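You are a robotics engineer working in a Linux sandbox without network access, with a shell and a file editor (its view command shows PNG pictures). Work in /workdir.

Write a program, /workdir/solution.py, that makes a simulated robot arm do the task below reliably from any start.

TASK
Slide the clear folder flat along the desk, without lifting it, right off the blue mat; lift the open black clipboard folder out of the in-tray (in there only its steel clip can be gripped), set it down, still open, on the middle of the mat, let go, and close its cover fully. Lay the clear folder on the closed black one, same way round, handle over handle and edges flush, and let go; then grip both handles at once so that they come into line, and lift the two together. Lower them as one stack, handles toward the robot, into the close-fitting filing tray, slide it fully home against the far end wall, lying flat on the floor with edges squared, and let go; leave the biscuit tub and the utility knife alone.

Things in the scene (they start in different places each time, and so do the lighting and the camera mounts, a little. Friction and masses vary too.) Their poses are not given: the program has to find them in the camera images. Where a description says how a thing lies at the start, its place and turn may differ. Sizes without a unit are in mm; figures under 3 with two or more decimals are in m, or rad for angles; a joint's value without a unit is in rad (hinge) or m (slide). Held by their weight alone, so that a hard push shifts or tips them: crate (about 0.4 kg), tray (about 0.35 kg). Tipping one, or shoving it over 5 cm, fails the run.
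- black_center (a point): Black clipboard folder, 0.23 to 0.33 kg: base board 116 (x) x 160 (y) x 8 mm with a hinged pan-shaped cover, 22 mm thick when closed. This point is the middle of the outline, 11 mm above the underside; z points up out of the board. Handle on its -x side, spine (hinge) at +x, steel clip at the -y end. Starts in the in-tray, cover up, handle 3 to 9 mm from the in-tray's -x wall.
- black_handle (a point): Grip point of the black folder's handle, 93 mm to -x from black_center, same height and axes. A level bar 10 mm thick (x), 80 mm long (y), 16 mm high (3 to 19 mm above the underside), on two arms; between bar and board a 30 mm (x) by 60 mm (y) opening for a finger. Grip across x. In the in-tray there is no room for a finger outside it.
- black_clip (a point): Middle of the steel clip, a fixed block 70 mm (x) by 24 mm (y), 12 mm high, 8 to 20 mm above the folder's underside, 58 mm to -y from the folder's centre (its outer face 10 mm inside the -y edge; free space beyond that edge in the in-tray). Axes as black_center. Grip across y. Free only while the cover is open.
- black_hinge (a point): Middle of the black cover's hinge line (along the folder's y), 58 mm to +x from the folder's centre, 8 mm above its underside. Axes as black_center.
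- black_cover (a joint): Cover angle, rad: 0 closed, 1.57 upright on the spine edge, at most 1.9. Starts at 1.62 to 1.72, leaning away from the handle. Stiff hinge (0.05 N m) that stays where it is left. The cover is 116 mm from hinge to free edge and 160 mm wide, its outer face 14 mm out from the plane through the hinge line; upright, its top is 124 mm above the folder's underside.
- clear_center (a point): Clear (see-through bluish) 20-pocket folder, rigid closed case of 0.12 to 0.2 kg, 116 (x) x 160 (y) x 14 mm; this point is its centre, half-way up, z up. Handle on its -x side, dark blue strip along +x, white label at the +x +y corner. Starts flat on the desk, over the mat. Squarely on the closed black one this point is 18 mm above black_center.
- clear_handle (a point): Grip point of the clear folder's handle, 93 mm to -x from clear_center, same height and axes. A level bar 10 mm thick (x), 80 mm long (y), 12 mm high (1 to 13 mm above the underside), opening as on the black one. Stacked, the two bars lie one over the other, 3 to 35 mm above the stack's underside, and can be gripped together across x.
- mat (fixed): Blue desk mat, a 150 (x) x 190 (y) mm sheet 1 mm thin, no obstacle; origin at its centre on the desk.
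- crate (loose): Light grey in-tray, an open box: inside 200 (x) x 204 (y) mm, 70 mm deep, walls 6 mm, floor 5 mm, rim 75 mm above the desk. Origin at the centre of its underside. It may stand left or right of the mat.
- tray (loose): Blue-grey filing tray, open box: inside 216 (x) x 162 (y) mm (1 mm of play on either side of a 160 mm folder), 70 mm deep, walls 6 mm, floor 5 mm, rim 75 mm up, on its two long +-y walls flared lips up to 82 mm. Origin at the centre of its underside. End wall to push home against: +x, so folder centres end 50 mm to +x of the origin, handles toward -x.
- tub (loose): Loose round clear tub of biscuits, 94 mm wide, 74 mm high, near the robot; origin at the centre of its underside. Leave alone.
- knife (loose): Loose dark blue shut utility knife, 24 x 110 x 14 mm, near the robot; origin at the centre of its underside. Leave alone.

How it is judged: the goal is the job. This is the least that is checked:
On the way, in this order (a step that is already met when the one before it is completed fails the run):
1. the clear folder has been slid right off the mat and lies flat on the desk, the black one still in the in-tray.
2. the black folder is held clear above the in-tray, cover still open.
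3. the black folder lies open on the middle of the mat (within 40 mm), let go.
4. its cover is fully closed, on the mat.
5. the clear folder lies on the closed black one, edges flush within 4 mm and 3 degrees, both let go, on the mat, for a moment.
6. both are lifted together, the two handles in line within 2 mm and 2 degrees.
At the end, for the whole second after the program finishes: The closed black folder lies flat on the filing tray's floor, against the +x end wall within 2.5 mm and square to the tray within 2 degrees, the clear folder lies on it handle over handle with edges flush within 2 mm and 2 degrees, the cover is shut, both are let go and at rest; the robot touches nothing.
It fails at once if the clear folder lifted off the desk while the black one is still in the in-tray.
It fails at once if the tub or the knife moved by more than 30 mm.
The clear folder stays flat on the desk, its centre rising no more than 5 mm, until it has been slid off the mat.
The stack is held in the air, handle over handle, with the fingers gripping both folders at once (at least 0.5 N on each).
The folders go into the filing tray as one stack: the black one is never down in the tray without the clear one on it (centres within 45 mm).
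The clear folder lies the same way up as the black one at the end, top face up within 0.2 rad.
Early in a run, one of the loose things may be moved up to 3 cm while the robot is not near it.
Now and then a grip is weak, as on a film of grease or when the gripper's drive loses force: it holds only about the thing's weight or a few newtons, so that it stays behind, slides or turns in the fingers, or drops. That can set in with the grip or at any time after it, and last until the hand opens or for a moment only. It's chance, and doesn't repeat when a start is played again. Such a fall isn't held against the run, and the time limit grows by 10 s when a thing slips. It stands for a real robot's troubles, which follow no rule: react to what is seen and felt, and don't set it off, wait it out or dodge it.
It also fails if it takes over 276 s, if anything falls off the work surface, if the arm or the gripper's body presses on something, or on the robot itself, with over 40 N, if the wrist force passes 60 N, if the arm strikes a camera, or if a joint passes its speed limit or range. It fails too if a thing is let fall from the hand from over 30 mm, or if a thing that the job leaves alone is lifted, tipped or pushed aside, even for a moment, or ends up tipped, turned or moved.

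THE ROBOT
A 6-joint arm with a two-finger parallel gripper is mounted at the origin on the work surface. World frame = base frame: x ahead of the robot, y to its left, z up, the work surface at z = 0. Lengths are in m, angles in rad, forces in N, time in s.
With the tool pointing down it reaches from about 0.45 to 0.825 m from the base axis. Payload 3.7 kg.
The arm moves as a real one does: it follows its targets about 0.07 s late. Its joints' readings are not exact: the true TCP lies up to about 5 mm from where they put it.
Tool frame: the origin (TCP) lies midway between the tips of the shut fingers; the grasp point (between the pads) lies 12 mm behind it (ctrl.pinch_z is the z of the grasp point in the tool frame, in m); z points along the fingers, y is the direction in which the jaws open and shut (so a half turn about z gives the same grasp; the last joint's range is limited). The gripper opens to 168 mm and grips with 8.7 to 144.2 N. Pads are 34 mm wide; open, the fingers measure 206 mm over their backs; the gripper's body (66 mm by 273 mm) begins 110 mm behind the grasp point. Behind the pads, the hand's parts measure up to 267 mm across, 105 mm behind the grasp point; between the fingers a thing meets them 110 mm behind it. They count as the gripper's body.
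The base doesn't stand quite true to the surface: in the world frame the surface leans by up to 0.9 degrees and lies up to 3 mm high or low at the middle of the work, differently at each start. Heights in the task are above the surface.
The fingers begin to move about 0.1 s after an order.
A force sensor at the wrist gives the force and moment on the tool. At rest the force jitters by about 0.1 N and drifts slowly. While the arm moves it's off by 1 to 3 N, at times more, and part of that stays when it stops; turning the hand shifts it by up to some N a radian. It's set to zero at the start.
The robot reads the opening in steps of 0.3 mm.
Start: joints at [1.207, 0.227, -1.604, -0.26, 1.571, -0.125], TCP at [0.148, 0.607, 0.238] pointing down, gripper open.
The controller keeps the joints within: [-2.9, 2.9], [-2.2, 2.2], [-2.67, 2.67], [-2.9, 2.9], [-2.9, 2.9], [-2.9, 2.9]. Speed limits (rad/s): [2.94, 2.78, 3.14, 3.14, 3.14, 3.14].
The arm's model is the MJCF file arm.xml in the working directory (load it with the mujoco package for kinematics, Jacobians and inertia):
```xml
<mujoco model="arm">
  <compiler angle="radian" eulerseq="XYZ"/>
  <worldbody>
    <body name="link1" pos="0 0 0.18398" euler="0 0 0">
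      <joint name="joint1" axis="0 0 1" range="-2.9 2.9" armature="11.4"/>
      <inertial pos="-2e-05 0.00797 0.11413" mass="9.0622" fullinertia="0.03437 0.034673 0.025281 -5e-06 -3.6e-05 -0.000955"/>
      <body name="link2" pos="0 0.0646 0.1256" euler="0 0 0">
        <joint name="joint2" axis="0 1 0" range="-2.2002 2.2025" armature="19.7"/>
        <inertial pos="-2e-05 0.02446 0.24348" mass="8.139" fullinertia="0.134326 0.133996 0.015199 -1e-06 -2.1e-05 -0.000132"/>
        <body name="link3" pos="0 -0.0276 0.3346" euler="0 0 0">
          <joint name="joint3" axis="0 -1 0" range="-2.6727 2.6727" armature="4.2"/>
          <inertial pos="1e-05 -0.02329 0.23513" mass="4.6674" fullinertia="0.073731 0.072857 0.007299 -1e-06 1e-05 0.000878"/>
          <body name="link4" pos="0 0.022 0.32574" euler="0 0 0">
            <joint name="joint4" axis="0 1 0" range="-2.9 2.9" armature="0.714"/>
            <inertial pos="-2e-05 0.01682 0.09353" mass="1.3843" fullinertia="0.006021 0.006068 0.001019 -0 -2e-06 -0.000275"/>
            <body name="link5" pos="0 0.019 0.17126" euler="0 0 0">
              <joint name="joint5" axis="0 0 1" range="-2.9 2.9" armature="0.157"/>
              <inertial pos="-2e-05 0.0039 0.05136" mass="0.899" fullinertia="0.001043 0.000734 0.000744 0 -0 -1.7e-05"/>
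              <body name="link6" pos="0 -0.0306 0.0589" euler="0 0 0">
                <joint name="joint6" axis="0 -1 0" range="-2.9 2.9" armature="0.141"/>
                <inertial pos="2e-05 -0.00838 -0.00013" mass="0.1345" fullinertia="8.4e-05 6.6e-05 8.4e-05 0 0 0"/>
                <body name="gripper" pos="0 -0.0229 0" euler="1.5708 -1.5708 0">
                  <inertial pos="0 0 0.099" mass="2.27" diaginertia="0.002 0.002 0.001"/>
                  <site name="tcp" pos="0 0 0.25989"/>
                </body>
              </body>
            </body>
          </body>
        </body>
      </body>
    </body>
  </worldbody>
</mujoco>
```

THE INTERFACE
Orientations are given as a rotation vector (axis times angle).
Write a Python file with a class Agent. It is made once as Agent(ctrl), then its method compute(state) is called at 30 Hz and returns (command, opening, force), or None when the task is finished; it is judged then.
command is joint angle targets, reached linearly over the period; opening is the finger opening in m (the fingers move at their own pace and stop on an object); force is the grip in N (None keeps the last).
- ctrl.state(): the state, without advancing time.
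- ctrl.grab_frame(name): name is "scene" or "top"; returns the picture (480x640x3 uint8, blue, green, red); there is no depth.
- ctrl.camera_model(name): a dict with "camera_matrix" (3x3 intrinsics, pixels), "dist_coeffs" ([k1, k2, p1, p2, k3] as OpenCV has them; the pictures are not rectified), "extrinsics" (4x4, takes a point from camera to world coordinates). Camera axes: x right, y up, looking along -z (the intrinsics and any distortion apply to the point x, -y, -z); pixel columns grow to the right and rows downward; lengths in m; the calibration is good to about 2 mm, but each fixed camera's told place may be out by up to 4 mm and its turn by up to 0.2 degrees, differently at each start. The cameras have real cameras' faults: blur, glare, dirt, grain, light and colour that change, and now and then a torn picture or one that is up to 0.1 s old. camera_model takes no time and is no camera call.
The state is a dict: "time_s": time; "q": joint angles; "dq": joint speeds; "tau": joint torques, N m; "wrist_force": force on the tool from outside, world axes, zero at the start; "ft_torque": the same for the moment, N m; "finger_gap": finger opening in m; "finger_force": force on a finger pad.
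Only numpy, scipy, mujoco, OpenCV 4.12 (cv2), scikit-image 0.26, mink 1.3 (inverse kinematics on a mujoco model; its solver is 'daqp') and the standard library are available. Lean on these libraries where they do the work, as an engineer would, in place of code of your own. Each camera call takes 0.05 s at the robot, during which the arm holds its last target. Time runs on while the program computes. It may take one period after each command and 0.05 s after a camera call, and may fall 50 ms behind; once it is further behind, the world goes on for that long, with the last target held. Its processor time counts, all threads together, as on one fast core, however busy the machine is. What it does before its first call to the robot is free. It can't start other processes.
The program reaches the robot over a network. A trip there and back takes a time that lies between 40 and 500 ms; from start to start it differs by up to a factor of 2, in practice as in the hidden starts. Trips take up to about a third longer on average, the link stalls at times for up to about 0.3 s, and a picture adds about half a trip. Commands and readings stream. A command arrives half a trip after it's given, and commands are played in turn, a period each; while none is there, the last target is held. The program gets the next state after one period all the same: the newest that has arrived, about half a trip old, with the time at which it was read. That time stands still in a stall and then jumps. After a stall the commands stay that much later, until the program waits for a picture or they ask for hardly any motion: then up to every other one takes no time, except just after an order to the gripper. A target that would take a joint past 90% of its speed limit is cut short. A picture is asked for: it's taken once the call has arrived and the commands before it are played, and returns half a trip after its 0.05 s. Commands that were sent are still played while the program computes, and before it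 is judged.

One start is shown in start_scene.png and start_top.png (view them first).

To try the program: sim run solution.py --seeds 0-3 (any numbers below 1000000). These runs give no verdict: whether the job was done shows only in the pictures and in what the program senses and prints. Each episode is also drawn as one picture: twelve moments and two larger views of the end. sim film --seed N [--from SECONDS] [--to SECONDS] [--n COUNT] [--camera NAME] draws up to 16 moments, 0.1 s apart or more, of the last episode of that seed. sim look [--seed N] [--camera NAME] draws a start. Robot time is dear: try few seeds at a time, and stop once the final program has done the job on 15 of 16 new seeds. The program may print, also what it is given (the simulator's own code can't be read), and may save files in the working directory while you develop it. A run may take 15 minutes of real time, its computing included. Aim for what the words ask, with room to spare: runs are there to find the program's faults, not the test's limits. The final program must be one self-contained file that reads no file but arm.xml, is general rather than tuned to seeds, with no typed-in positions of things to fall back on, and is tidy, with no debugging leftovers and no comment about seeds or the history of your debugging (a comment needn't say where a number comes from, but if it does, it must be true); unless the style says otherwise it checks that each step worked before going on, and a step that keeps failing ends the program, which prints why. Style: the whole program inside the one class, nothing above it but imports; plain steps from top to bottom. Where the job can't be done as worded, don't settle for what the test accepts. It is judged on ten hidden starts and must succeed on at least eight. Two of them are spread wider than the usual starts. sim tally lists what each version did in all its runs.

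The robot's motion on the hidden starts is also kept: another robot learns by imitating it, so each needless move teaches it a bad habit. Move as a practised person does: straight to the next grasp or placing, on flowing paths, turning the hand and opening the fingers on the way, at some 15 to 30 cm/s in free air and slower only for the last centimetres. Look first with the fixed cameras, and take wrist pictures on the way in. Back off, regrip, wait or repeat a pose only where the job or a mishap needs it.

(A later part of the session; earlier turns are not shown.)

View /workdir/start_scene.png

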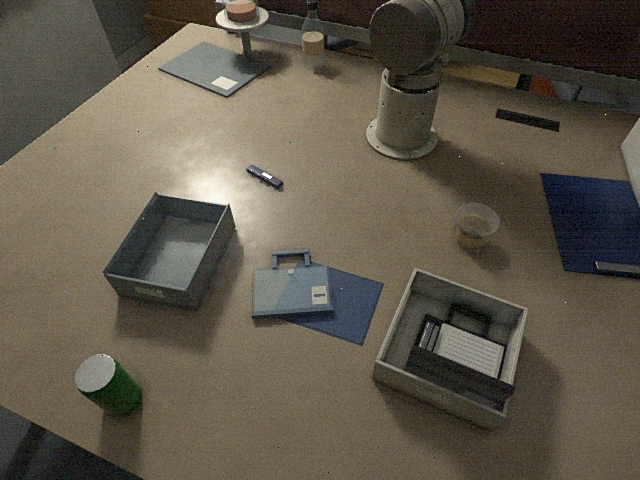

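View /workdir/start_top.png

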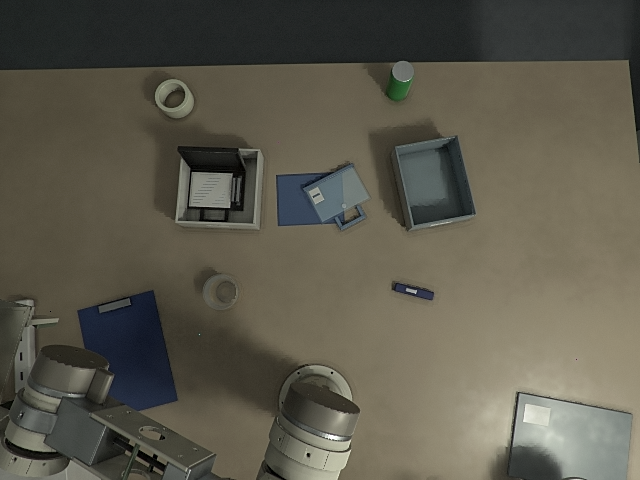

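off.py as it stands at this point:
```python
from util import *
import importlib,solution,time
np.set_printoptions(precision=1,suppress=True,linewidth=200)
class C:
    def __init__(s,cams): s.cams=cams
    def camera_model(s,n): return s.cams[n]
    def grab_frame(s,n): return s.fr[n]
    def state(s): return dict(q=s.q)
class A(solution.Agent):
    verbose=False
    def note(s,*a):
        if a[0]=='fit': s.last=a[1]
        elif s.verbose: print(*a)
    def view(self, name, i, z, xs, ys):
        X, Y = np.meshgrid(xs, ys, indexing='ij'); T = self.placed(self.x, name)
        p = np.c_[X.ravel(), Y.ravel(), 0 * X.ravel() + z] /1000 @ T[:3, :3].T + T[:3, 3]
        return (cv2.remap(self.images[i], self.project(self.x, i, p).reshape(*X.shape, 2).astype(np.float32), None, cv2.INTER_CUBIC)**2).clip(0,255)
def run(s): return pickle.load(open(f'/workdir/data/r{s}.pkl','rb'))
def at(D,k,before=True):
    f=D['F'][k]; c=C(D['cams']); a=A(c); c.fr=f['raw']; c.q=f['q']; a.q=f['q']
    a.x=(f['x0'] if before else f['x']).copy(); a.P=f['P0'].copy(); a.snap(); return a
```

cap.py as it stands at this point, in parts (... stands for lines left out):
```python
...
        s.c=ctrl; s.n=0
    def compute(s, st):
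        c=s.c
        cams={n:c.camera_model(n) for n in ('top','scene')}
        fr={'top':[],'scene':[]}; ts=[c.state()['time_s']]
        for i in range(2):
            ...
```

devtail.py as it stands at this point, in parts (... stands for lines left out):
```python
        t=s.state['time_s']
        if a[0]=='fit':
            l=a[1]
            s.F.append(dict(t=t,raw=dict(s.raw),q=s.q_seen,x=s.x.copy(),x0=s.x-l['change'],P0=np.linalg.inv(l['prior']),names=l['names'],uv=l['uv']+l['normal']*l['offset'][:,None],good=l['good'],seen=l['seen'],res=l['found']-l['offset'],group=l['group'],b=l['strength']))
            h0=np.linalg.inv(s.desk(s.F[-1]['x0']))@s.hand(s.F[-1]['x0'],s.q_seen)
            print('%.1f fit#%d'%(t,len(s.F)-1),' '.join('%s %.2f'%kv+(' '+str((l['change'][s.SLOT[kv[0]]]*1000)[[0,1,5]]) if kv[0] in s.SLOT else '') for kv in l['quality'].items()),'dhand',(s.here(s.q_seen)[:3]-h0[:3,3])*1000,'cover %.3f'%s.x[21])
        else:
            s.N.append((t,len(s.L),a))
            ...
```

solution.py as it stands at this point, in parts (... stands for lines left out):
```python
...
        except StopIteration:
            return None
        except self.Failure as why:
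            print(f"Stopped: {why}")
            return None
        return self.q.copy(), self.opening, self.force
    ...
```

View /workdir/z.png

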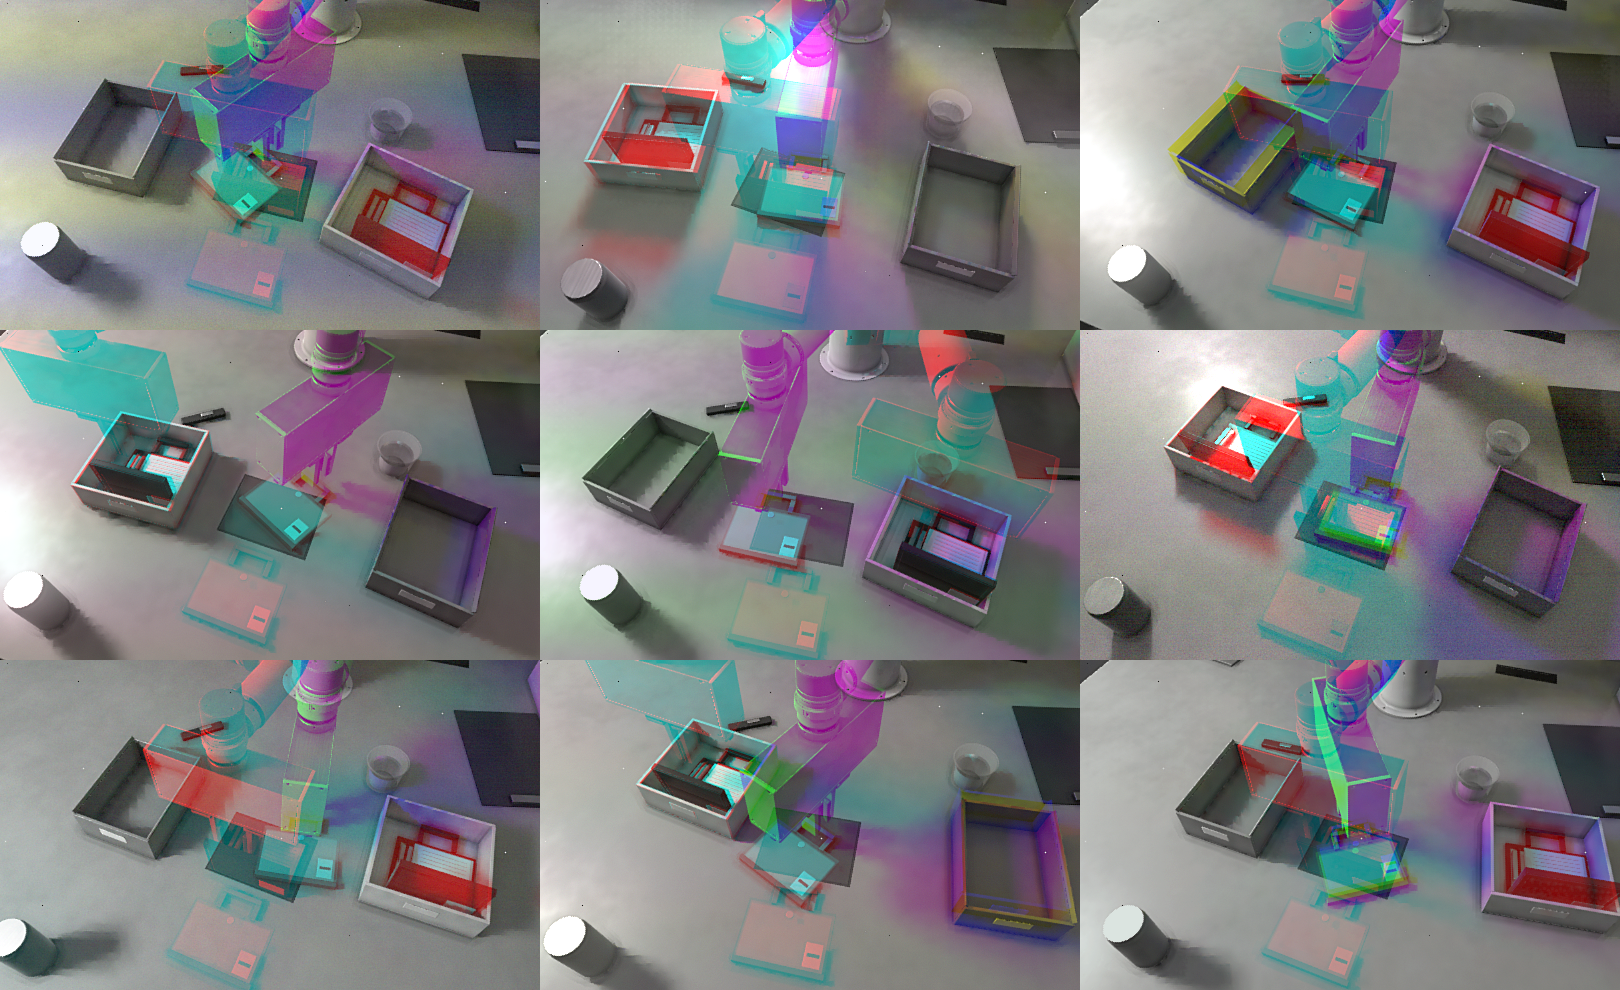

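```bash
cd /workdir; cp solution.py old1.py; cat > solution.py <<'E'
import cv2
import mink
import mujoco
import numpy as np
from scipy.spatial.transform import Rotation
from scipy.stats import qmc


class Agent:
    """Clears the mat, stacks the two folders on it and files the stack in the tray.

    One Gaussian estimate holds the cameras' errors, the desk's lean, the joints' offsets and the things' poses.
    It is fed by edge models fitted to both pictures and by what the fingers feel. A pose is (x, y, z, roll, pitch,
    yaw) over the desk; a thing's origin is the middle of its underside, the hand's is the TCP, with z up.
    """

    DT = 1 / 30
    ATTEMPTS = 4
    FAST, BRISK, SLOW, GENTLE = 0.28, 0.2, 0.04, 0.015      # m/s
    HANDLE, CLIP = -0.093, -0.058                           # a folder's handle along x, the clip along y
    BLACK_HEIGHT, FLOOR = 0.022, 0.005                      # the shut black folder, the floor of a tray
    BAR_OPENING, CLIP_OPENING = 0.022, 0.048
    PARKED = 0.215                                          # where the clear folder waits, along the mat's x

    # Layout of the estimate. Each camera's error takes six of the first twelve entries.
    THINGS = ("crate", "tray", "mat", "clear", "black")
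    DESK, JOINTS, COVER, SIZE = slice(12, 15), slice(15, 21), 21, 52
    SLOT = {name: slice(22 + 6 * i, 28 + 6 * i) for i, name in enumerate(THINGS)}
    LYING = (0.005, 0.005, 1e-4, 1e-3, 1e-3, 0.04)          # standard deviations of a pose
    LEANING = (0.005, 0.005, 0.005, 0.05, 0.05, 0.04)

    # What the cameras see, as rectangles in mm: x0, x1, y0, y1, z, inside brighter (1), darker (-1) or either (0),
    # and the sides that show ("x" is the one at x0, "X" the one at x1).
    EDGES = {
        "crate": [(-106, 106, -108, 108, 75, 0, "xXyY"), (-100, 100, -102, 102, 75, -1, "xXyY")],
        "tray": [(-114, 114, -87, 87, 75, 0, "xX"), (-108, 108, -87, 87, 75, 0, "xX"),
                 (-114, 114, -87, 87, 82, 0, "yY")],
        "mat": [(-75, 75, -95, 95, 1, 0, "xXyY")],
        "clear": [(47, 58, -80, 80, 14, 0, "xXyY"), (0, 42, 40, 70, 14, 0, "xyY"), (-53, 47, -75, 75, 13, 1, "yY"),
                  (-98, -58, -40, 40, 13, 0, "xyY"), (-88, -58, -30, 30, 13, -1, "xyY")],
        "black": [(-51, 50.5, -42.5, 76, 9, 1, "xXyY"),
                  (-98, -58, -40, 40, 19, -1, "xyY"), (-88, -58, -30, 30, 19, 1, "xyY")],
        "cover": [(-58, 58, -80, 80, 22, 0, "xXyY"), (12, 43, 23.8, 74.7, 22, 1, "xXyY")],
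        "hand": [(-30.5, 30.5, -130.5, 130.5, 261, -1, "xXyY"), (-33, 33, -136.5, 136.5, 261, 1, "yY"),
                 (-33, 33, -136.5, 136.5, 131, 0, "xXyY")],
    }
    # What blocks the view, as boxes in mm: x0, x1, y0, y1, z0, z1.
    SOLIDS = {
        "crate": [(-106, -100, -108, 108, 0, 75), (100, 106, -108, 108, 0, 75),
                  (-106, 106, -108, -102, 0, 75), (-106, 106, 102, 108, 0, 75)],
        "tray": [(-114, -108, -87, 87, 0, 75), (108, 114, -87, 87, 0, 75),
                 (-114, 114, -87, -81, 0, 80), (-114, 114, 81, 87, 0, 80)],
        "clear": [(-58, 58, -80, 80, 0, 13)],
        "black": [(-58, 58, -80, 80, 0, 8)],
        "cover": [(-58, 58, -80, 80, 8, 22)],
        "hand": [(-33, 33, -136.5, 136.5, 131, 261), (-20, 20, -36, 36, 0, 131), (-42, 42, -42, 42, 261, 385)],
    }
    LINKS = {"link2": (-60, 60, -40, 100, -60, 400), "link3": (-55, 55, -90, 30, -60, 380),
             "link4": (-45, 45, -45, 60, -45, 171), "link5": (-45, 45, -45, 45, 0, 100)}

    class Mishap(Exception):
        """A step did not work; it is worth another try."""

    class Failure(Exception):
        """The job cannot be finished."""

    def __init__(self, ctrl):
        self.ctrl = ctrl
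        spec = mujoco.MjSpec.from_file("arm.xml")
        self.arm = mink.Configuration(spec.compile())
        self.reach = mink.FrameTask("tcp", "site", position_cost=1.0, orientation_cost=0.05)
        self.limits = [mink.ConfigurationLimit(self.arm.model, min_distance_from_limits=0.02)]

        bodies = [(spec.body(name), [box]) for name, box in self.LINKS.items()]
        bodies += [(spec.worldbody.add_body(name=name, mocap=True), boxes) for name, boxes in self.SOLIDS.items()]
        for body, boxes in bodies:
            for box in np.reshape(boxes, (-1, 3, 2)) / 1000:
                body.add_geom(type=mujoco.mjtGeom.mjGEOM_BOX, pos=box.mean(1), size=np.ptp(box, axis=1) / 2 - 0.0005)
        self.model = spec.compile()
        self.data = mujoco.MjData(self.model)
        self.marks = {name: self.sample(edges, 0.012) for name, edges in self.EDGES.items()}
        self.scatter = 2 * qmc.Sobol(6, seed=0).random_base2(17) - 1
        self.random = np.random.default_rng(0)

        self.cameras = []
        for name in ("top", "scene"):
            told = ctrl.camera_model(name)
            K, lens = np.array(told["camera_matrix"]), np.array(told["dist_coeffs"])
            self.cameras.append({"name": name, "K": K, "mount": np.array(told["extrinsics"]) @ np.diag([1, -1, -1, 1]),
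                                 "maps": cv2.initUndistortRectifyMap(K, lens, None, K, (640, 480), cv2.CV_32FC1)})

        self.x = np.zeros(self.SIZE)
        self.x[self.COVER] = 1.67
        camera, desk, joints = [0.003] * 3 + [0.002] * 3, [0.002, 0.008, 0.008], [0.002] * 6
        self.P = np.diag(np.r_[camera, camera, desk, joints, 0.04, [0.01] * 30] ** 2)
        self.hand_seen = False

        self.q = self.state = None
        self.opening, self.force = 0.168, 20.0
        self.tare = 0.0             # vertical wrist force of the empty hand
        self.load = None            # while a thing is carried: its name, the grasp on it and the fingers' gap
        self.plan = self.job()

    def compute(self, state):
        self.state = state
        try:
            next(self.plan)
        except StopIteration:
            return None
        except self.Failure as why:
            print(f"Stopped: {why}")
            return None
        return self.q.copy(), self.opening, self.force

    def note(self, *a):
        pass

    # ------------------------------------------------------------------ the job

    def job(self):
        self.q = np.array(self.state["q"])
        self.survey()
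        yield from self.attempt(self.slide_clear_off_mat, "clear")
        yield from self.attempt(self.carry_black_to_mat, "black")
        yield from self.attempt(self.close_cover, "black")
        yield from self.attempt(self.lay_clear_on_black, "clear")
        yield from self.attempt(self.file_stack, "clear")

    def attempt(self, step, folder):
        """Runs a step; after a mishap, frees the hand, finds the folder again and starts the step anew."""
        title = step.__name__.replace("_", " ")
        for tries in range(self.ATTEMPTS):
            try:
                if tries:
                    yield from self.find_again(folder)
                return (yield from step(again=tries > 0))
            except self.Mishap as why:
                print(f"{title}: {why}")
                yield from self.free_hand()
        raise self.Failure(f"'{title}' failed {self.ATTEMPTS} times")

    def survey(self):
        """Finds everything from the start pose: first the two boxes, which also line the cameras up."""
        for _ in range(self.ATTEMPTS):
            before = self.x.copy(), self.P.copy()
            self.snap()
            for name in ("crate", "tray"):
                self.find(name, np.array([0.55, 0, 0, 0, 0, 0]), (0.2, 0.55, 0, 0, 0, 0.55))
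            quality = self.fit("crate", "tray", leeway=6)
            self.find("black", self.on("crate", 0.004, 0.015, self.FLOOR), (0.015, 0.03, 0, 0, 0, 0.1))
            self.find("mat", (self.pose("crate") + self.pose("tray")) / 2, (0.15, 0.14, 0, 0, 0, 0.6))
            self.find("clear", self.pose("mat"), (0.14, 0.16, 0, 0, 0, 1.3))
            if self.convincing(quality | self.fit("mat", "clear", "black")):
                return
            self.x, self.P = before
        raise self.Failure("the things on the desk cannot be made out")

    def slide_clear_off_mat(self, again):
        grasp = (self.HANDLE, 0, 0.005, self.jaw_turn("clear", "mat"))
        yield from self.move(*self.route(self.raised(self.on("clear", *grasp), 0.03), self.BAR_OPENING))
        yield from self.look("clear")
        yield from self.move((self.raised(self.on("clear", *grasp), 0.022), 0.1),
                             *self.descent(self.on("clear", *grasp), 0.014))
        yield from self.grip(0.010, 20)

        # Making for the mat's middle line early keeps the folder's corners away from the boxes.
        start, end = self.within("mat", self.here()), self.PARKED + self.HANDLE
        yield from self.move((self.on("mat", (start[0] + end) / 2, 0.2 * start[1], *grasp[2:]), 0.15),
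                             (self.on("mat", end, 0, *grasp[2:]), 0.15))
        self.expect("clear", self.on("mat", self.PARKED, 0, 0))
        yield from self.release(self.BAR_OPENING)
        yield from self.look("clear", "crate", "black", "tray")
        parked = self.within("mat", self.pose("clear"))
        self.require(parked[0] > 0.19 and abs(parked[5]) < 0.2, "the clear folder is not right off the mat")
        self.feel(lambda: self.within("clear", self.here(self.q_seen))[0], self.HANDLE, 0.0007)

    def carry_black_to_mat(self, again):
        if self.x[self.COVER] < 1.4:
            raise self.Failure("the black folder's cover has fallen over its clip")
        yield from self.reach_for(self.on("black", 0, self.CLIP, 0.0105), self.CLIP_OPENING)
        self.require((yield from self.press(0.007)), "the fingers did not find the board beside the clip")
        self.feel(lambda: self.within("black", self.here())[2], 0.008, 0.0003)
        grasp = (0, self.CLIP, 0.0087, 0)
        self.command(self.on("black", *grasp))
        yield from self.grip(0.024, 80)
        yield from self.carry("black", grasp, self.pose("mat"))
        yield from self.release(self.CLIP_OPENING)
        yield from self.look("black", "clear")
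        self.require(self.on_mat(0.025), "the black folder is not on the middle of the mat")

    def close_cover(self, again):
        """A push on the upright cover would only shove the folder along, so the fingers first swing it by its edge."""
        turn, start, pinch_until, gap = self.jaw_turn("black", "tray"), self.x[self.COVER], 1.05, 0.032

        def on_cover(angle, radius, lean, inward):
            c, s = np.cos(angle), np.sin(angle)
            face = [0.058 - radius * c + 0.014 * s, 0, 0.008 + radius * s + 0.014 * c, 0, -lean, 0]
            return self.compose(self.pose("black"), face, [-inward, 0, 0, 0, 0, turn])

        def pinching(angle, radius=0.101):
            return on_cover(angle, radius, np.pi / 2 - angle, 0.007)

        def pushing(angle):
            return on_cover(angle, 0.1, (np.pi / 2 - pinch_until) * angle / pinch_until, gap / 2)

        if start > pinch_until + 0.1:
            yield from self.move(*self.route(pinching(start, 0.14), 0.04), (pinching(start, 0.1), 0.08))
            yield from self.grip(0.014, 15)
            legs = [(pinching(angle), 0.07) for angle in np.linspace(start, pinch_until + 0.1, 7)[1:]]
            legs.append((pinching(pinch_until), 0.05, gap))
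            start = pinch_until - 0.15
        else:
            legs = self.route(pushing(start + 0.25), gap)
        legs += [(pushing(angle), 0.09) for angle in np.linspace(max(start, 0.2), 0.15, 6)]
        yield from self.move(*legs, (self.raised(pushing(0), 0.002), 0.025))
        self.require((yield from self.press(0.004)), "the finger did not come down on the shut cover")
        self.x[self.COVER] = 0
        yield from self.look("black")
        self.require(self.x[self.COVER] < 0.1, "the cover is not shut")
        if not self.on_mat(0.035):
            yield from self.bring("black", self.pose("mat"))
            yield from self.look("black")

    def lay_clear_on_black(self, again):
        yield from self.bring("clear", self.on("black", 0, 0, self.BLACK_HEIGHT))
        yield from self.look("clear", "tray")
        self.require(self.stacked(0.004), "the clear folder does not lie flush on the black one")
        if again or abs(self.within("black", self.pose("clear"))[1]) > 0.0015:
            yield from self.square_stack()

    def square_stack(self):
        """Squeezes the ends of both handles, which brings the folders' long edges into line."""
        yield from self.reach_for(self.on("black", self.HANDLE + 0.003, 0, 0.007), 0.104)
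        yield from self.grip(0.080, 20)
        yield from self.release(0.104)
        middle = self.within("black", self.here())[1]
        for name in ("black", "clear"):
            self.expect(name, self.on(name, 0, self.within(name, self.here())[1], 0))

    def file_stack(self, again):
        if again:
            yield from self.restack()
        grasp = (self.HANDLE, self.within("black", self.pose("clear"))[1] / 2, 0.006, self.jaw_turn("black", "tray"))

        def in_tray(x, z):
            return self.on("tray", x + grasp[0], 0, z + grasp[2], grasp[3])

        take = self.on("black", *grasp)
        if np.linalg.norm(self.within("black", self.here())[:2] - grasp[:2]) < 0.004:
            yield from self.move((take, self.SLOW))
        else:
            # Where the black handle lies hidden under the clear one, feel the way down past it.
            yield from self.reach_for(self.on("black", *grasp[:2], 0.024, grasp[3]), self.BAR_OPENING)
            self.require(not (yield from self.press(0.008)), "a finger landed on the black folder")
            yield from self.move((take, self.SLOW))
        yield from self.grip(0.010, 110)

        self.load = ("stack", grasp, 0.010)
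        if not (self.in_tray() and self.flat("clear")):
            yield from self.move(*self.route(in_tray(0.038, 0.1)), (in_tray(0.038, 0.094), 0.08))
            self.expect("black", self.on("tray", 0.038, 0, 0.094))
            self.expect("clear", self.on("black", 0, 0, self.BLACK_HEIGHT))
            yield from self.look("clear", "tray")
            self.require(self.tare - self.state["wrist_force"][2] > 2.6, "the black folder is not in the grip")
            held = self.within("clear", self.here())
            self.note("held", held * 1000, self.tare - self.state["wrist_force"][2])
            self.require(abs(held[1]) < 0.006, "the stack has slid in the fingers")
            yield from self.move((in_tray(0.038, 0.085), self.SLOW), (in_tray(0.038, 0.05), 0.03),
                                 (in_tray(0.038, 0.014), 0.07), (in_tray(0.038, self.FLOOR + 0.0008), 0.025),
                                 (in_tray(0.053, self.FLOOR + 0.0008), 0.025))
        else:
            yield from self.move((in_tray(0.053, self.FLOOR + 0.0008), 0.025))

        # The push ends 3 mm past the end wall, which gives way with the tray, so the stack is surely against it.
        self.expect("tray", self.on("tray", 0.003, 0, 0))
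        self.expect("black", self.on("tray", 0.05, 0, self.FLOOR))
        self.expect("clear", self.on("black", 0, 0, self.BLACK_HEIGHT))
        yield from self.release(self.BAR_OPENING)
        yield from self.move((self.raised(self.here(), 0.13), self.BRISK))
        yield from self.look("clear", "tray")
        self.note("end", self.within("tray", self.pose("clear")) * 1000)
        self.require(self.within("tray", self.pose("clear"))[0] > 0.0475, "the stack is not home against the end wall")

    # ------------------------------------------------------------------ after a mishap

    def free_hand(self):
        """Puts down whatever is still in the fingers, lets go and backs out."""
        yield from self.hold(0.4)
        load, self.load = self.load, None
        if load and self.state["finger_gap"] > 0.004:
            name, grasp, width = load
            support = self.on("mat", 0 if name == "black" else self.PARKED, 0, 0)
            if abs(self.state["finger_gap"] - width) < 0.002 and self.here()[2] > 0.085:
                self.load = load
                legs = self.route(self.raised(self.compose(support, self.local(*grasp)), 0.05))
                self.load = None
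                yield from self.move(*legs)
            yield from self.move((np.r_[self.here()[:2], grasp[2], self.here()[3:]], 0.025), stop_at=8)
        yield from self.release(max(self.BAR_OPENING, self.state["finger_gap"] + 0.012))
        yield from self.move((self.compose(self.here(), [0, 0, 0.03, 0, 0, 0]), 0.1), stop_at=15)

    def find_again(self, name):
        """Swings the arm out of the view and looks for a folder: where it was, where it fell, or leaning there."""
        fell = self.here()
        aside = min((y for y in (self.pose(thing)[1] for thing in ("crate", "mat", "tray")) if abs(y - fell[1]) > 0.2),
                    key=lambda y: abs(y - fell[1]))
        yield from self.move(*self.route(np.r_[0.47, aside, 0.19, 0, 0, fell[5]]))
        yield from self.look("crate", "tray")
        was = self.pose(name)
        near = np.r_[fell[:2] + ([0.03, 0.03] if name == "black" else [0.07, 0]), 0.014, 0, 0, was[5]]
        quality = {}
        for guesses in ([(was, (0.03, 0.03, 0, 0, 0, 0.25))],
                        [(near, (0.13, 0.13, 0.014 if name == "clear" else 0, 0, 0, 0.9))],
                        [(near, (0.1, 0.1, 0, 0.8, 0, 0.5)), (near, (0.1, 0.1, 0, 0, 0.7, 0.5))]):
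            for centre, spread in guesses:
                pass
        raise self.Failure("todo")

    def restack(self):
        yield

    # ------------------------------------------------------------------ checks

    def require(self, condition, otherwise):
        if not condition:
            raise self.Mishap(otherwise)

    def flat(self, name):
        return np.abs(self.pose(name)[3:5]).max() < 0.03

    def on_mat(self, tolerance):
        offset = self.within("mat", self.pose("black"))
        return self.flat("black") and np.hypot(*offset[:2]) < tolerance and abs(offset[5]) < 0.4

    def stacked(self, tolerance):
        offset = self.within("black", self.pose("clear"))
        return np.linalg.norm(offset[:3] - [0, 0, self.BLACK_HEIGHT]) < tolerance and abs(offset[5]) < 10 * tolerance

    def in_tray(self):
        offset = self.within("tray", self.pose("clear"))
        return abs(offset[0]) < 0.1 and abs(offset[1]) < 0.02

    # ------------------------------------------------------------------ handling

    def bring(self, name, target):
        """Takes a shut folder by its handle and sets it down at the target."""
        grasp = (self.HANDLE, 0, 0.003 if name == "clear" else 0.005, self.jaw_turn(name, "mat", "tray"))
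        yield from self.reach_for(self.on(name, *grasp), self.BAR_OPENING)
        yield from self.grip(0.010, 70)
        yield from self.carry(name, grasp, target)
        yield from self.release(self.BAR_OPENING)

    def reach_for(self, pose, opening):
        yield from self.move(*self.route(self.compose(pose, [0, 0, 0.035, 0, 0, 0]), opening), *self.descent(pose, 0.016))

    def carry(self, name, grasp, target):
        self.load = (name, grasp, self.state["finger_gap"])
        down = self.raised(self.compose(target, self.local(*grasp)), 0.0008)
        yield from self.move(*self.route(self.raised(down, 0.02)), *self.descent(down, 0.012))
        self.expect(name, target)

    def grip(self, width, force):
        self.opening, self.force, firm = 0.0, force, 0
        for _ in range(50):
            yield
            firm = firm + 1 if self.state["finger_force"] > 0.8 * force else 0
            if firm == 3:
                break
        self.note("grip", self.state["finger_gap"], self.state["finger_force"])
        self.require(firm == 3, "the grip does not get firm")
        self.require(abs(self.state["finger_gap"] - width) < 0.003, "the fingers closed on the wrong width")

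    def release(self, opening):
        yield from self.hold(0.07)
        self.opening, self.load = opening, None
        yield from self.hold(0.27)

    def press(self, depth):
        """Feels down along the fingers and stops at a touch. The arm is stiff and the link slow, so the target
        never leads the measured position by more than a fraction of a millimetre."""
        start, sunk = self.here(), 0.0
        for _ in range(round(depth / 0.0015 / self.DT)):
            actual = -self.relative(start, self.here(self.state["q"]))[2]
            if self.state["wrist_force"][2] - self.tare > 3:
                self.note("contact", self.compose(start, [0, 0, -actual, 0, 0, 0])[2] * 1000)
                self.command(self.compose(start, [0, 0, -actual, 0, 0, 0]))
                return True
            if actual > depth:
                break
            sunk = max(sunk, min(sunk + 0.005 * self.DT, actual + 0.0008))
            self.command(self.compose(start, [0, 0, -sunk, 0, 0, 0]))
            yield
        return False

    def jaw_turn(self, *names):
        """The quarter turn that sets the jaws across x of these things: the nearer one, if the last joint allows."""
        poses, yaw = [self.pose(name) for name in names], self.here()[5]

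        def twist(turn):
            return max(2.5, *(abs(np.arctan2(p[1], p[0] - 0.06) - 0.15 - p[5] - turn) for p in poses))

        return min(sorted((np.pi / 2, -np.pi / 2), key=lambda turn: abs(poses[0][5] + turn - yaw)), key=twist)

    # ------------------------------------------------------------------ motion

    def route(self, goal, opening=None):
        """Legs of the shortest arc to the goal that takes the fingers, or the carried folder, over everything."""
        start, shares = self.here(), np.linspace(0, 1, 25)
        line = start + shares[:, None] * (goal - start)
        others = ["crate", "tray", "clear", "black", "cover"]
        if self.load:
            name, grasp, _ = self.load
            carried = {"black": others[3:], "clear": others[2:3], "stack": others[2:]}[name]
            others = [other for other in others if other not in carried]
            frame, half = self.relative(self.local(*grasp), [-0.01, 0, 0, 0, 0, 0]), (0.11, 0.095)
            hang = grasp[2] + 0.15 * np.abs(start[3:5]).sum()
        else:
            frame, half, hang = np.zeros(6), (0.03, 0.045), 0.0
        obstacles = self.moved(np.linalg.inv(self.desk(self.x)), self.points(self.x, others))
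        for pose in line:
            footprint = self.matrix(self.compose(pose * [1, 1, 0, 0, 0, 1], frame))
            below = (np.abs(self.moved(np.linalg.inv(footprint), obstacles)[:, :2]) < half).all(1)
            top = obstacles[below, 2].max(initial=0)
            if min(np.hypot(*(pose - end)[:2]) for end in (start, goal)) > 0.12:
                top = max(top, 0.08)        # on a long way there may be things that are not tracked
            pose[2] = top + hang + (0.03 if top > 0.05 else 0.02)
        line[0, 2], line[-1, 2] = max(line[0, 2], start[2]), max(line[-1, 2], goal[2])

        corners = [0]                       # a string pulled taut over these heights
        while corners[-1] < len(line) - 1:
            i = corners[-1]
            slopes = (line[i + 1:, 2] - line[i, 2]) / (shares[i + 1:] - shares[i])
            corners.append(len(line) - 1 - np.argmax(slopes[::-1].round(6)))
        opening = () if opening is None else (opening,)
        return [(line[0], self.BRISK), *((line[i], self.FAST, *opening) for i in corners[1:]), (goal, self.BRISK)]

    def descent(self, pose, slow):
        """Legs that end at the pose along the fingers' axis, slowly over the given last stretch."""
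        back = np.r_[self.matrix(pose)[:3, 2], 0, 0, 0]
        return (pose + slow * back, 0.15), (pose + 0.0025 * back, self.SLOW), (pose, self.GENTLE)

    def move(self, *legs, stop_at=None):
        """Flows through legs of (pose, speed[, opening to take up on that leg]), rounding the corners.

        A lost load or a knock is a mishap; with stop_at, a force of that size just ends the move."""
        poses = np.array([self.here()] + [leg[0] for leg in legs])
        poses[:, 5] = np.unwrap(poses[:, 5])
        steps = np.diff(poses, axis=0)
        spans = np.maximum(np.linalg.norm(steps[:, :3], axis=1) / [leg[1] for leg in legs],
                           np.linalg.norm(steps[:, 3:], axis=1) / 1.6)
        times, window = np.r_[0, np.cumsum(spans + 1e-6)], np.hanning(17)[1:-1] / 8
        ticks = np.arange(2 - len(window), np.ceil(times[-1] / self.DT) + len(window)) * self.DT
        path = np.stack([np.convolve(np.interp(ticks, times, column), window, "valid") for column in poses.T], 1)

        rest = np.array(self.state["wrist_force"])
        for i, pose in enumerate(path):
            for leg, begins in zip(legs, times):
                if len(leg) > 2 and (i - len(window) / 2) * self.DT >= begins:
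                    self.opening = leg[2]
            self.command(pose)
            yield
            if np.linalg.norm(self.state["wrist_force"] - rest) > (stop_at or 35):
                for back in path[max(0, i - 8):i:2][::-1]:
                    self.command(back)
                    yield
                self.require(stop_at, "the hand knocked against something")
                return
            if self.load and abs(self.state["finger_gap"] - self.load[2]) > 0.003:
                for k in np.minimum(i + np.cumsum(np.linspace(0.9, 0.1, 9)), len(path) - 1):
                    self.command(np.array([np.interp(k, range(len(path)), column) for column in path.T]))
                    yield
                raise self.Mishap("it slipped from the fingers")

    def hold(self, seconds):
        for _ in range(round(seconds / self.DT)):
            yield

    def command(self, pose):
        self.reach.set_target(mink.SE3.from_matrix(self.desk(self.x) @ self.matrix(pose) @ np.diag([1, -1, -1, 1])))
        self.arm.update(self.q + self.x[self.JOINTS])
        for _ in range(3):
            step = mink.solve_ik(self.arm, [self.reach], 1.0, "daqp", damping=1e-8, limits=self.limits)
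            self.arm.integrate_inplace(step, 1.0)
        self.q = self.arm.q - self.x[self.JOINTS]

    # ------------------------------------------------------------------ poses

    @staticmethod
    def matrix(pose):
        T = np.eye(4)
        T[:3, :3], T[:3, 3] = Rotation.from_euler("xyz", pose[3:]).as_matrix(), pose[:3]
        return T

    @staticmethod
    def unmatrix(T):
        return np.r_[T[:3, 3], Rotation.from_matrix(T[:3, :3]).as_euler("xyz")]

    @staticmethod
    def moved(T, points):
        return points @ T[:3, :3].T + T[:3, 3]

    @staticmethod
    def raised(pose, height):
        return pose + [0, 0, height, 0, 0, 0]

    @staticmethod
    def local(x, y, z, turn=0.0):
        return np.array([x, y, z, 0, 0, turn])

    def compose(self, *poses):
        return self.unmatrix(np.linalg.multi_dot([self.matrix(pose) for pose in poses]))

    def relative(self, frame, pose):
        return self.unmatrix(np.linalg.inv(self.matrix(frame)) @ self.matrix(pose))

    def pose(self, name):
        return self.x[self.SLOT[name]].copy()

    def on(self, name, *place):
        """The pose of a place (x, y, z[, turn]) given in a thing's frame."""
        return self.compose(self.pose(name), self.local(*place))

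    def within(self, name, pose):
        return self.relative(self.pose(name), pose)

    def here(self, q=None):
        """The hand's pose at these joint readings, or else at the last target."""
        return self.unmatrix(np.linalg.inv(self.desk(self.x)) @ self.hand(self.x, self.q if q is None else q))

    # World frames, given an estimate x.

    def desk(self, x):
        height, roll, pitch = x[self.DESK]      # the height is that at the middle of the arm's reach
        return self.matrix([0, 0, height + 0.55 * pitch, roll, pitch, 0])

    def hand(self, x, q):
        self.data.qpos[:] = q + x[self.JOINTS]
        mujoco.mj_kinematics(self.model, self.data)
        T, tcp = np.eye(4), self.data.site("tcp")
        T[:3, :3], T[:3, 3] = tcp.xmat.reshape(3, 3) * [1, -1, -1], tcp.xpos
        return T

    def hinge(self, x):
        return self.matrix([0.058, 0, 0.008, 0, x[self.COVER], 0]) @ self.matrix([-0.058, 0, -0.008, 0, 0, 0])

    def placed(self, x, name):
        if name == "hand":
            return self.hand(x, self.q_seen)
        if name == "cover":
            return self.placed(x, "black") @ self.hinge(x)
        return self.desk(x) @ self.matrix(x[self.SLOT[name]])

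    def camera(self, x, i):
        return self.cameras[i]["mount"] @ self.matrix(x[6 * i:6 * i + 6])

    def project(self, x, i, points):
        rays = self.moved(np.linalg.inv(self.camera(x, i)), points) @ self.cameras[i]["K"].T
        return rays[:, :2] / rays[:, 2:]

    def points(self, x, names, ahead=0.0):
        """The things' edge marks in the world, or the points a little ahead of them along the edges."""
        return np.vstack([self.moved(self.placed(x, name), self.marks[name][:, :3] + ahead * self.marks[name][:, 3:6])
                          for name in names])

    # ------------------------------------------------------------------ the estimate

    def expect(self, name, pose, sigma=LYING):
        """Forgets what was known of a thing's pose in favour of this one."""
        slot = self.SLOT[name]
        self.x[slot] = pose
        self.P[slot, :] = self.P[:, slot] = 0
        self.P[slot, slot] = np.diag(np.square(sigma))

    def feel(self, measure, value, sigma):
        """Takes in a distance known from contact; measure() is what the estimate makes of it."""
        x, predicted, slope = self.x, measure(), np.zeros(self.SIZE)
        for i, nudge in enumerate(1e-6 * np.eye(self.SIZE)):
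            self.x = x + nudge
            slope[i] = (measure() - predicted) / 1e-6
        self.note("feel", (predicted - value) * 1000)
        gain = self.P @ slope / (slope @ self.P @ slope + sigma ** 2)
        surprise = value - predicted
        self.x = x + gain * surprise * (abs(surprise) < 0.005)
        self.P = self.P - np.outer(gain, slope @ self.P)

    def look(self, *names):
        """Checks the hand against the cameras and finds the things near where they are believed to be."""
        yield from self.hold(0.1)
        for _ in range(2):
            self.snap()
            self.tare = self.tare if self.load or self.here()[2] < 0.028 else self.state["wrist_force"][2]
            before = self.x.copy(), self.P.copy()
            self.P[self.JOINTS, self.JOINTS] += np.eye(6) * 0.0005 ** 2
            quality = self.fit("hand", leeway=1.5 if self.hand_seen else 6)
            for name in names:
                self.find(name, self.pose(name), (0.04, 0.04, 0, 0, 0, 0.25), trusted=True)
            if "black" in names:
                self.P[self.COVER, self.COVER] += 0.03 ** 2
            if self.convincing(quality | self.fit(*names)):
                self.hand_seen = True
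                return
            self.x, self.P = before
        raise self.Mishap(f"not seen where expected: {', '.join(names)}")

    @staticmethod
    def convincing(quality):
        return min(quality.values()) > 0.35

    # ------------------------------------------------------------------ vision

    @staticmethod
    def sample(edges, spacing):
        """Marks along the edges, as rows of position, direction and contrast."""
        rows = []
        for x0, x1, y0, y1, z, contrast, sides in edges:
            corners = np.array([[x0, y0, z], [x1, y0, z], [x1, y1, z], [x0, y1, z]]) / 1000
            for side, a, b in zip("yXYx", corners, np.roll(corners, -1, 0)):
                length = np.linalg.norm(b - a)
                if side in sides:
                    shares = np.linspace(0, 1, round(length / spacing) + 2)[1:-1]
                    rows += [[*(a + (b - a) * share), *((b - a) / length), contrast] for share in shares]
        return np.array(rows)

    def snap(self):
        frames = [self.ctrl.grab_frame(camera["name"]) for camera in self.cameras]
        self.state = self.ctrl.state()
        self.q_seen = np.array(self.state["q"])
        straight = [cv2.remap(frame, *camera["maps"], cv2.INTER_CUBIC) for frame, camera in zip(frames, self.cameras)]
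        self.images = [cv2.GaussianBlur(np.sqrt(image.astype(np.float32)), (0, 0), 0.5) for image in straight]
        self.fields = [self.edge_fields(i) for i in range(2)]

    def arrange(self):
        """Puts the boxes that block the view where the estimate has them."""
        for name in self.SOLIDS:
            T, i = self.placed(self.x, name), self.model.body(name).mocapid[0]
            self.data.mocap_pos[i] = T[:3, 3]
            mujoco.mju_mat2Quat(self.data.mocap_quat[i], T[:3, :3].ravel())
        self.hand(self.x, self.q_seen)

    def edge_fields(self, i):
        """A picture's edge direction (as a doubled angle) and brightness slope, coarse and fine, less the robot."""
        image = cv2.GaussianBlur(self.images[i], (0, 0), 0.6)
        dx, dy = cv2.Sobel(image, -1, 1, 0, scale=1 / 8), cv2.Sobel(image, -1, 0, 1, scale=1 / 8)
        xx, xy, yy, x, y = (cv2.transform(a, np.full((1, 3), 1 / 3)) for a in (dx * dx, dx * dy, dy * dy, dx, dy))
        power = xx + yy + 10 * np.median((xx + yy)[::4, ::4]) + 0.02
        field = cv2.merge([(xx - yy) / power, 2 * xy / power, x / np.sqrt(power), y / np.sqrt(power)])
        self.arrange()
        signs = np.mgrid[-1:2:2, -1:2:2, -1:2:2].reshape(3, -1).T
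        for g in range(self.model.ngeom):
            if self.model.body(self.model.geom_bodyid[g]).name in ("hand", *self.LINKS):
                box = self.data.geom(g)
                corners = box.xpos + signs * (self.model.geom_size[g] + 0.004) @ box.xmat.reshape(3, 3).T
                cv2.fillConvexPoly(field, cv2.convexHull(self.project(self.x, i, corners).astype(np.int32)), 0)
        return cv2.GaussianBlur(field, (0, 0), 1.8), field

    def outline(self, name, spacing):
        """A thing's marks; the black folder's take in its cover, and leave out the paper when that hides it."""
        if name != "black":
            return self.sample(self.EDGES[name], spacing)
        T, cover = self.hinge(self.x), self.sample(self.EDGES["cover"], spacing)
        cover[:, :3], cover[:, 3:6] = self.moved(T, cover[:, :3]), cover[:, 3:6] @ T[:3, :3].T
        return np.vstack([self.sample(self.EDGES["black"][int(self.x[self.COVER] < 0.8):], spacing), cover])

    def score(self, marks, poses, fine):
        """How well the marks, put at each of the poses, lie on edges in the two pictures."""
        frames = np.concatenate([Rotation.from_euler("xyz", poses[:, 3:]).as_matrix(), poses[:, :3, None]], 2)
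        ends = np.vstack([marks[:, :3], marks[:, :3] + 0.005 * marks[:, 3:6]])
        ends = np.c_[ends, np.ones(len(ends))].T.astype(np.float32)
        total = 0
        for i, camera in enumerate(self.cameras):
            view = camera["K"] @ (np.linalg.inv(self.camera(self.x, i)) @ self.desk(self.x))[:3]
            views = view[:, :3] @ frames
            views[:, :, 3] += view[:, 3]
            u, v, depth = (views[:, k].astype(np.float32) @ ends for k in range(3))
            (u, u_ahead), (v, v_ahead) = np.hsplit(u / depth, 2), np.hsplit(v / depth, 2)
            nx, ny = v_ahead - v, u - u_ahead
            norm = nx * nx + ny * ny + 1e-9
            field = cv2.remap(self.fields[i][fine], u.copy(), v.copy(), cv2.INTER_LINEAR)
            match = (field[..., 0] * (nx * nx - ny * ny) + field[..., 1] * 2 * nx * ny) / norm
            if fine:
                signed = marks[:, 6] * (field[..., 2] * nx + field[..., 3] * ny) / np.sqrt(norm)
                match = np.where(marks[:, 6] == 0, match, signed)
            total += match.mean(1) / 2
        return total

    def find(self, name, centre, spread, trusted=False):
        """Expects a thing at its best match within centre +- spread: an even scatter of poses is scored and the best
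        are refined. A trusted centre yields only to a clearly better match."""
        spread, cell = np.array(spread), np.array([0.005, 0.005, 0.005, 0.06, 0.06, 0.045])
        count = int(np.clip(2 * np.maximum(spread / cell, 1).prod(), 500, len(self.scatter)))
        poses, marks = centre + spread * self.scatter[:count], self.outline(name, 0.03)
        scores = np.concatenate([self.score(marks, part, False) for part in np.array_split(poses, count // 500)])
        poses, marks = np.vstack([centre, poses[np.argsort(-scores)[:19]]]), self.outline(name, 0.012)
        for scale, fine in ((0.6, False), (0.4, True), (0.25, True), (0.15, True), (0.08, True)):
            jitter = self.random.normal(size=(len(poses), 24, 6)) * np.minimum(cell, spread) * scale
            jitter[:, 0] = 0
            jitter[0] *= 0.3 if trusted else 1
            tried = poses[:, None] + jitter
            scores = self.score(marks, tried.reshape(-1, 6), fine).reshape(len(poses), -1)
            poses, scores = tried[np.arange(len(poses)), scores.argmax(1)], scores.max(1)
        self.note("search", name, scores[0], scores.max(), (poses[scores.argmax()] - centre) * 1000)
        best = 0 if trusted and scores[0] > 0.87 * scores.max() else scores.argmax()
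        self.expect(name, poses[best])
        return scores[best]

    def visible(self, points):
        self.arrange()
        seen, geom = [], np.zeros(1, np.int32)
        for i in range(2):
            eye = self.camera(self.x, i)[:3, 3].copy()
            hit = np.array([mujoco.mj_ray(self.model, self.data, eye, p - eye, None, 1, -1, geom) for p in points])
            in_frame = (np.abs(self.project(self.x, i, points) - [320, 240]) < [310, 230]).all(1)
            seen.append(((hit < 0) | (hit > 0.999)) & in_frame)
        return np.concatenate(seen)

    def fit(self, *names, leeway=0):
        """Pulls the whole estimate onto the edges found beside the things' marks, which may lie up to leeway pixels
        off. Returns for each thing the share of its visible marks that end up on an edge."""
        parts = [(part, k) for k, name in enumerate(names) for part in (("black", "cover") if name == "black" else (name,))]
        owner = np.tile(np.concatenate([[k] * len(self.marks[part]) for part, k in parts]), 2)
        parts = [part for part, _ in parts]
        contrast = np.tile(np.concatenate([self.marks[part][:, 6] for part in parts]), 2)[:, None]
        seen = self.visible(self.points(self.x, parts))

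        def pixels(x, ahead=0.0):
            points = self.points(x, parts, ahead)
            return np.vstack([self.project(x, i, points) for i in range(2)])

        uv = pixels(self.x)
        along = pixels(self.x, 0.001) - uv
        along /= np.linalg.norm(along, axis=1, keepdims=True)
        inward = along[:, ::-1] * [1, -1]
        J = np.stack([((pixels(self.x + nudge) - uv) * inward).sum(1) / 1e-5 for nudge in 1e-5 * np.eye(self.SIZE)], 1)

        # Edge strength on a short line across each mark.
        step, rows = 0.25, np.arange(len(uv))
        across = np.arange(-9, 9.01, step)
        grid = uv[:, None, None] + across[:, None, None] * inward[:, None, None] + np.c_[-2:3] * along[:, None, None]
        grids = np.split(grid.reshape(len(uv), -1, 2).astype(np.float32), 2)
        profile = np.vstack([cv2.remap(image, g, None, cv2.INTER_CUBIC) for image, g in zip(self.images, grids)])
        profile = cv2.GaussianBlur(profile.reshape(len(uv), len(across), 5, 3).mean(2), (9, 1), 1.2)
        slope = np.gradient(profile, step, axis=1)
        edge = np.where(contrast == 0, np.sqrt((slope ** 2).mean(2)), np.maximum(0, contrast * slope.mean(2)))
        edge *= seen[:, None]
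        peaks = edge * (edge > np.roll(edge, 1, 1)) * (edge >= np.roll(edge, -1, 1))

        # Each thing starts from the shift in each picture that most of its marks vote for.
        shifts = np.mgrid[-leeway:leeway + 0.1:0.5, -leeway:leeway + 0.1:0.5].reshape(2, -1)
        votes = (edge / (edge + 1.5))[rows[:, None], np.rint((inward @ shifts - across[0]) / step).astype(int)]
        offset, group = np.zeros(len(uv)), 2 * owner + (rows >= len(uv) // 2)
        for members in (group == g for g in np.unique(group)):
            tally = votes[members].sum(0) * (1 - 0.004 * (shifts ** 2).sum(0))
            offset[members] = inward[members] @ shifts[:, tally.argmax()]

        # Robust least squares, matching ever more narrowly.
        prior = np.linalg.inv(self.P)
        for width in (1.0, 1.0, 0.8, 0.7, 0.6, 0.6, 0.5, 0.5):
            k = 1 + (peaks * np.exp(-0.5 * ((across - offset[:, None]) / (1.5 * width)) ** 2))[:, 1:-1].argmax(1)
            left, strength, right = (edge[rows, k + j] for j in (-1, 0, 1))
            found = across[k] + step * np.clip((right - left) / np.maximum(4 * strength - 2 * (left + right), 1e-6), -1, 1)
            weight = strength ** 2 / (strength ** 2 + 0.7 ** 2) / (1 + ((found - offset) / width) ** 2) ** 2 / 0.6 ** 2
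            information = prior + J.T @ (J * weight[:, None])
            change = np.linalg.solve(information, J.T @ (weight * found))
            offset = J @ change
        self.x, self.P = self.x + change, np.linalg.inv(information)
        good = (np.abs(found - offset) < 0.7) & (strength > np.maximum(0.2, 2 * np.median(edge, axis=1)))
        quality = {name: good[owner == k].sum() / max(10, seen[owner == k].sum()) for k, name in enumerate(names)}
        self.note("fit", locals())
        return quality
E
python - <<'E'
d=open('devtail.py').read()
d=d.replace("normal","inward").replace("s.CAMERAS","('top','scene')").replace("group=l['group']","group=l['owner']")
d=d.replace("            print('%.1f fit#%d'","            if l['names']!=('hand',) or l['quality']['hand']<.5 or l['leeway']>2: print('%.1f fit#%d'").replace("l['leeway']>2: print","l['leeway']>2: print")
open('devtail.py','w').write(d)
E
cat > t6.py <<'E'
# quality of true vs false fits on the recorded looks
from off import *
import glob
from multiprocessing import Pool
def one(p):
    D=pickle.load(open(p,'rb')); out=[]
    for k,f in enumerate(D['F']):
        for n in f['names']:
            if n in('cover','hand'): continue
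            a=at(D,k,False); P=a.P.copy(); x=a.x.copy(); a.P[:21,:21]*=.01; a.P[:21,21:]*=.1; a.P[21:,:21]*=.1
            s=a.find(n,a.pose(n),(.04,.04,0,0,0,.25),True); q=a.fit(n)[n]; r=[s,q]
            if n in('clear','black'):
                a.x=x.copy(); c=a.pose(n); c[1]+=.09*(1 if k%2 else -1); c[0]+=.06
                s=a.find(n,c,(.03,.03,0,0,0,.25),True); r+=[s,a.fit(n)[n]]
            out.append((n,k,p,r))
    return out
R=sum(Pool(4).map(one,sorted(glob.glob('set1/r*.pkl'))),[])
np.set_printoptions(precision=2)
for n in ('crate','tray','mat','clear','black'):
    for k in range(8):
        r=np.array([x[3] for x in R if x[0]==n and x[1]==k])
        if len(r): print(n,k,'score',np.sort(r[:,0])[[0,len(r)//2]],'q',np.sort(r[:,1]),*(('| false score',r[:,2].max().round(2),'q',np.sort(r[:,3])[-4:]) if r.shape[1]>2 else ()))
E
export OMP_NUM_THREADS=1 OPENBLAS_NUM_THREADS=1; python t6.py
```

```text
crate 0 score [0.7  0.76] q [0.81 0.87 0.9  0.91 0.92 0.92 0.93 0.95 0.97]
crate 1 score [0.66 0.77] q [0.87 0.89 0.91 0.91 0.93 0.93 0.94 0.94 0.97]
crate 2 score [0.27 0.31] q [0.8  0.82 0.89 0.91 0.91 0.92 0.92 0.93 0.95]
tray 0 score [0.8  0.87] q [0.86 0.87 0.88 0.89 0.91 0.94 0.94 0.97 0.97]
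tray 2 score [0.66 0.86] q [0.68 0.84 0.84 0.88 0.88 0.89 0.89 0.93 0.96]
tray 5 score [0.56 0.86] q [0.69 0.8  0.84 0.85 0.88 0.88]
tray 6 score [0.32 0.38] q [0.67 0.79 0.81 0.84 0.94 0.95]
tray 7 score [0.43 0.5 ] q [0.79 0.84 0.85 0.85 0.9  0.95]
mat 0 score [0.62 0.69] q [0.88 0.92 0.93 0.95 0.97 0.98 0.99 1.   1.  ]
clear 0 score [0.8  0.87] q [0.77 0.82 0.86 0.86 0.9  0.92 0.92 0.94 0.96] | false score 0.24 q [0.23 0.28 0.29 0.29]
clear 1 score [0.38 0.42] q [0.8  0.8  0.83 0.85 0.87 0.95 0.97 0.98 0.99] | false score 0.16 q [0.21 0.24 0.24 0.24]
clear 2 score [0.69 0.83] q [0.64 0.7  0.8  0.81 0.81 0.82 0.83 0.83 0.84] | false score 0.14 q [0.1  0.12 0.12 0.19]
clear 5 score [0.38 0.43] q [0.79 0.87 0.9  0.94 0.95 0.98] | false score 0.19 q [0.18 0.19 0.23 0.26]
clear 6 score [0.38 0.46] q [0.66 0.67 0.72 0.77 0.77 0.82] | false score 0.1 q [0.16 0.16 0.17 0.21]
clear 7 score [0.43 0.51] q [0.81 0.82 0.87 0.89 0.95 0.97] | false score 0.17 q [0.19 0.2  0.2  0.26]
black 0 score [0.44 0.57] q [0.68 0.74 0.78 0.79 0.8  0.85 0.85 0.85 0.9 ] | false score 0.23 q [0.26 0.26 0.29 0.31]
black 1 score [0.44 0.57] q [0.67 0.7  0.76 0.79 0.79 0.8  0.81 0.83 0.85] | false score 0.17 q [0.19 0.2  0.22 0.23]
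black 2 score [0.14 0.23] q [0.61 0.69 0.7  0.71 0.71 0.71 0.72 0.74 0.82] | false score 0.12 q [0.22 0.25 0.27 0.29]
black 3 score [0.19 0.22] q [0.54 0.76 0.77 0.77 0.8  0.85] | false score 0.13 q [0.14 0.19 0.23 0.29]
black 4 score [0.26 0.3 ] q [0.69 0.74 0.75 0.83 0.87 0.87] | false score 0.14 q [0.25 0.28 0.36 0.38]
```

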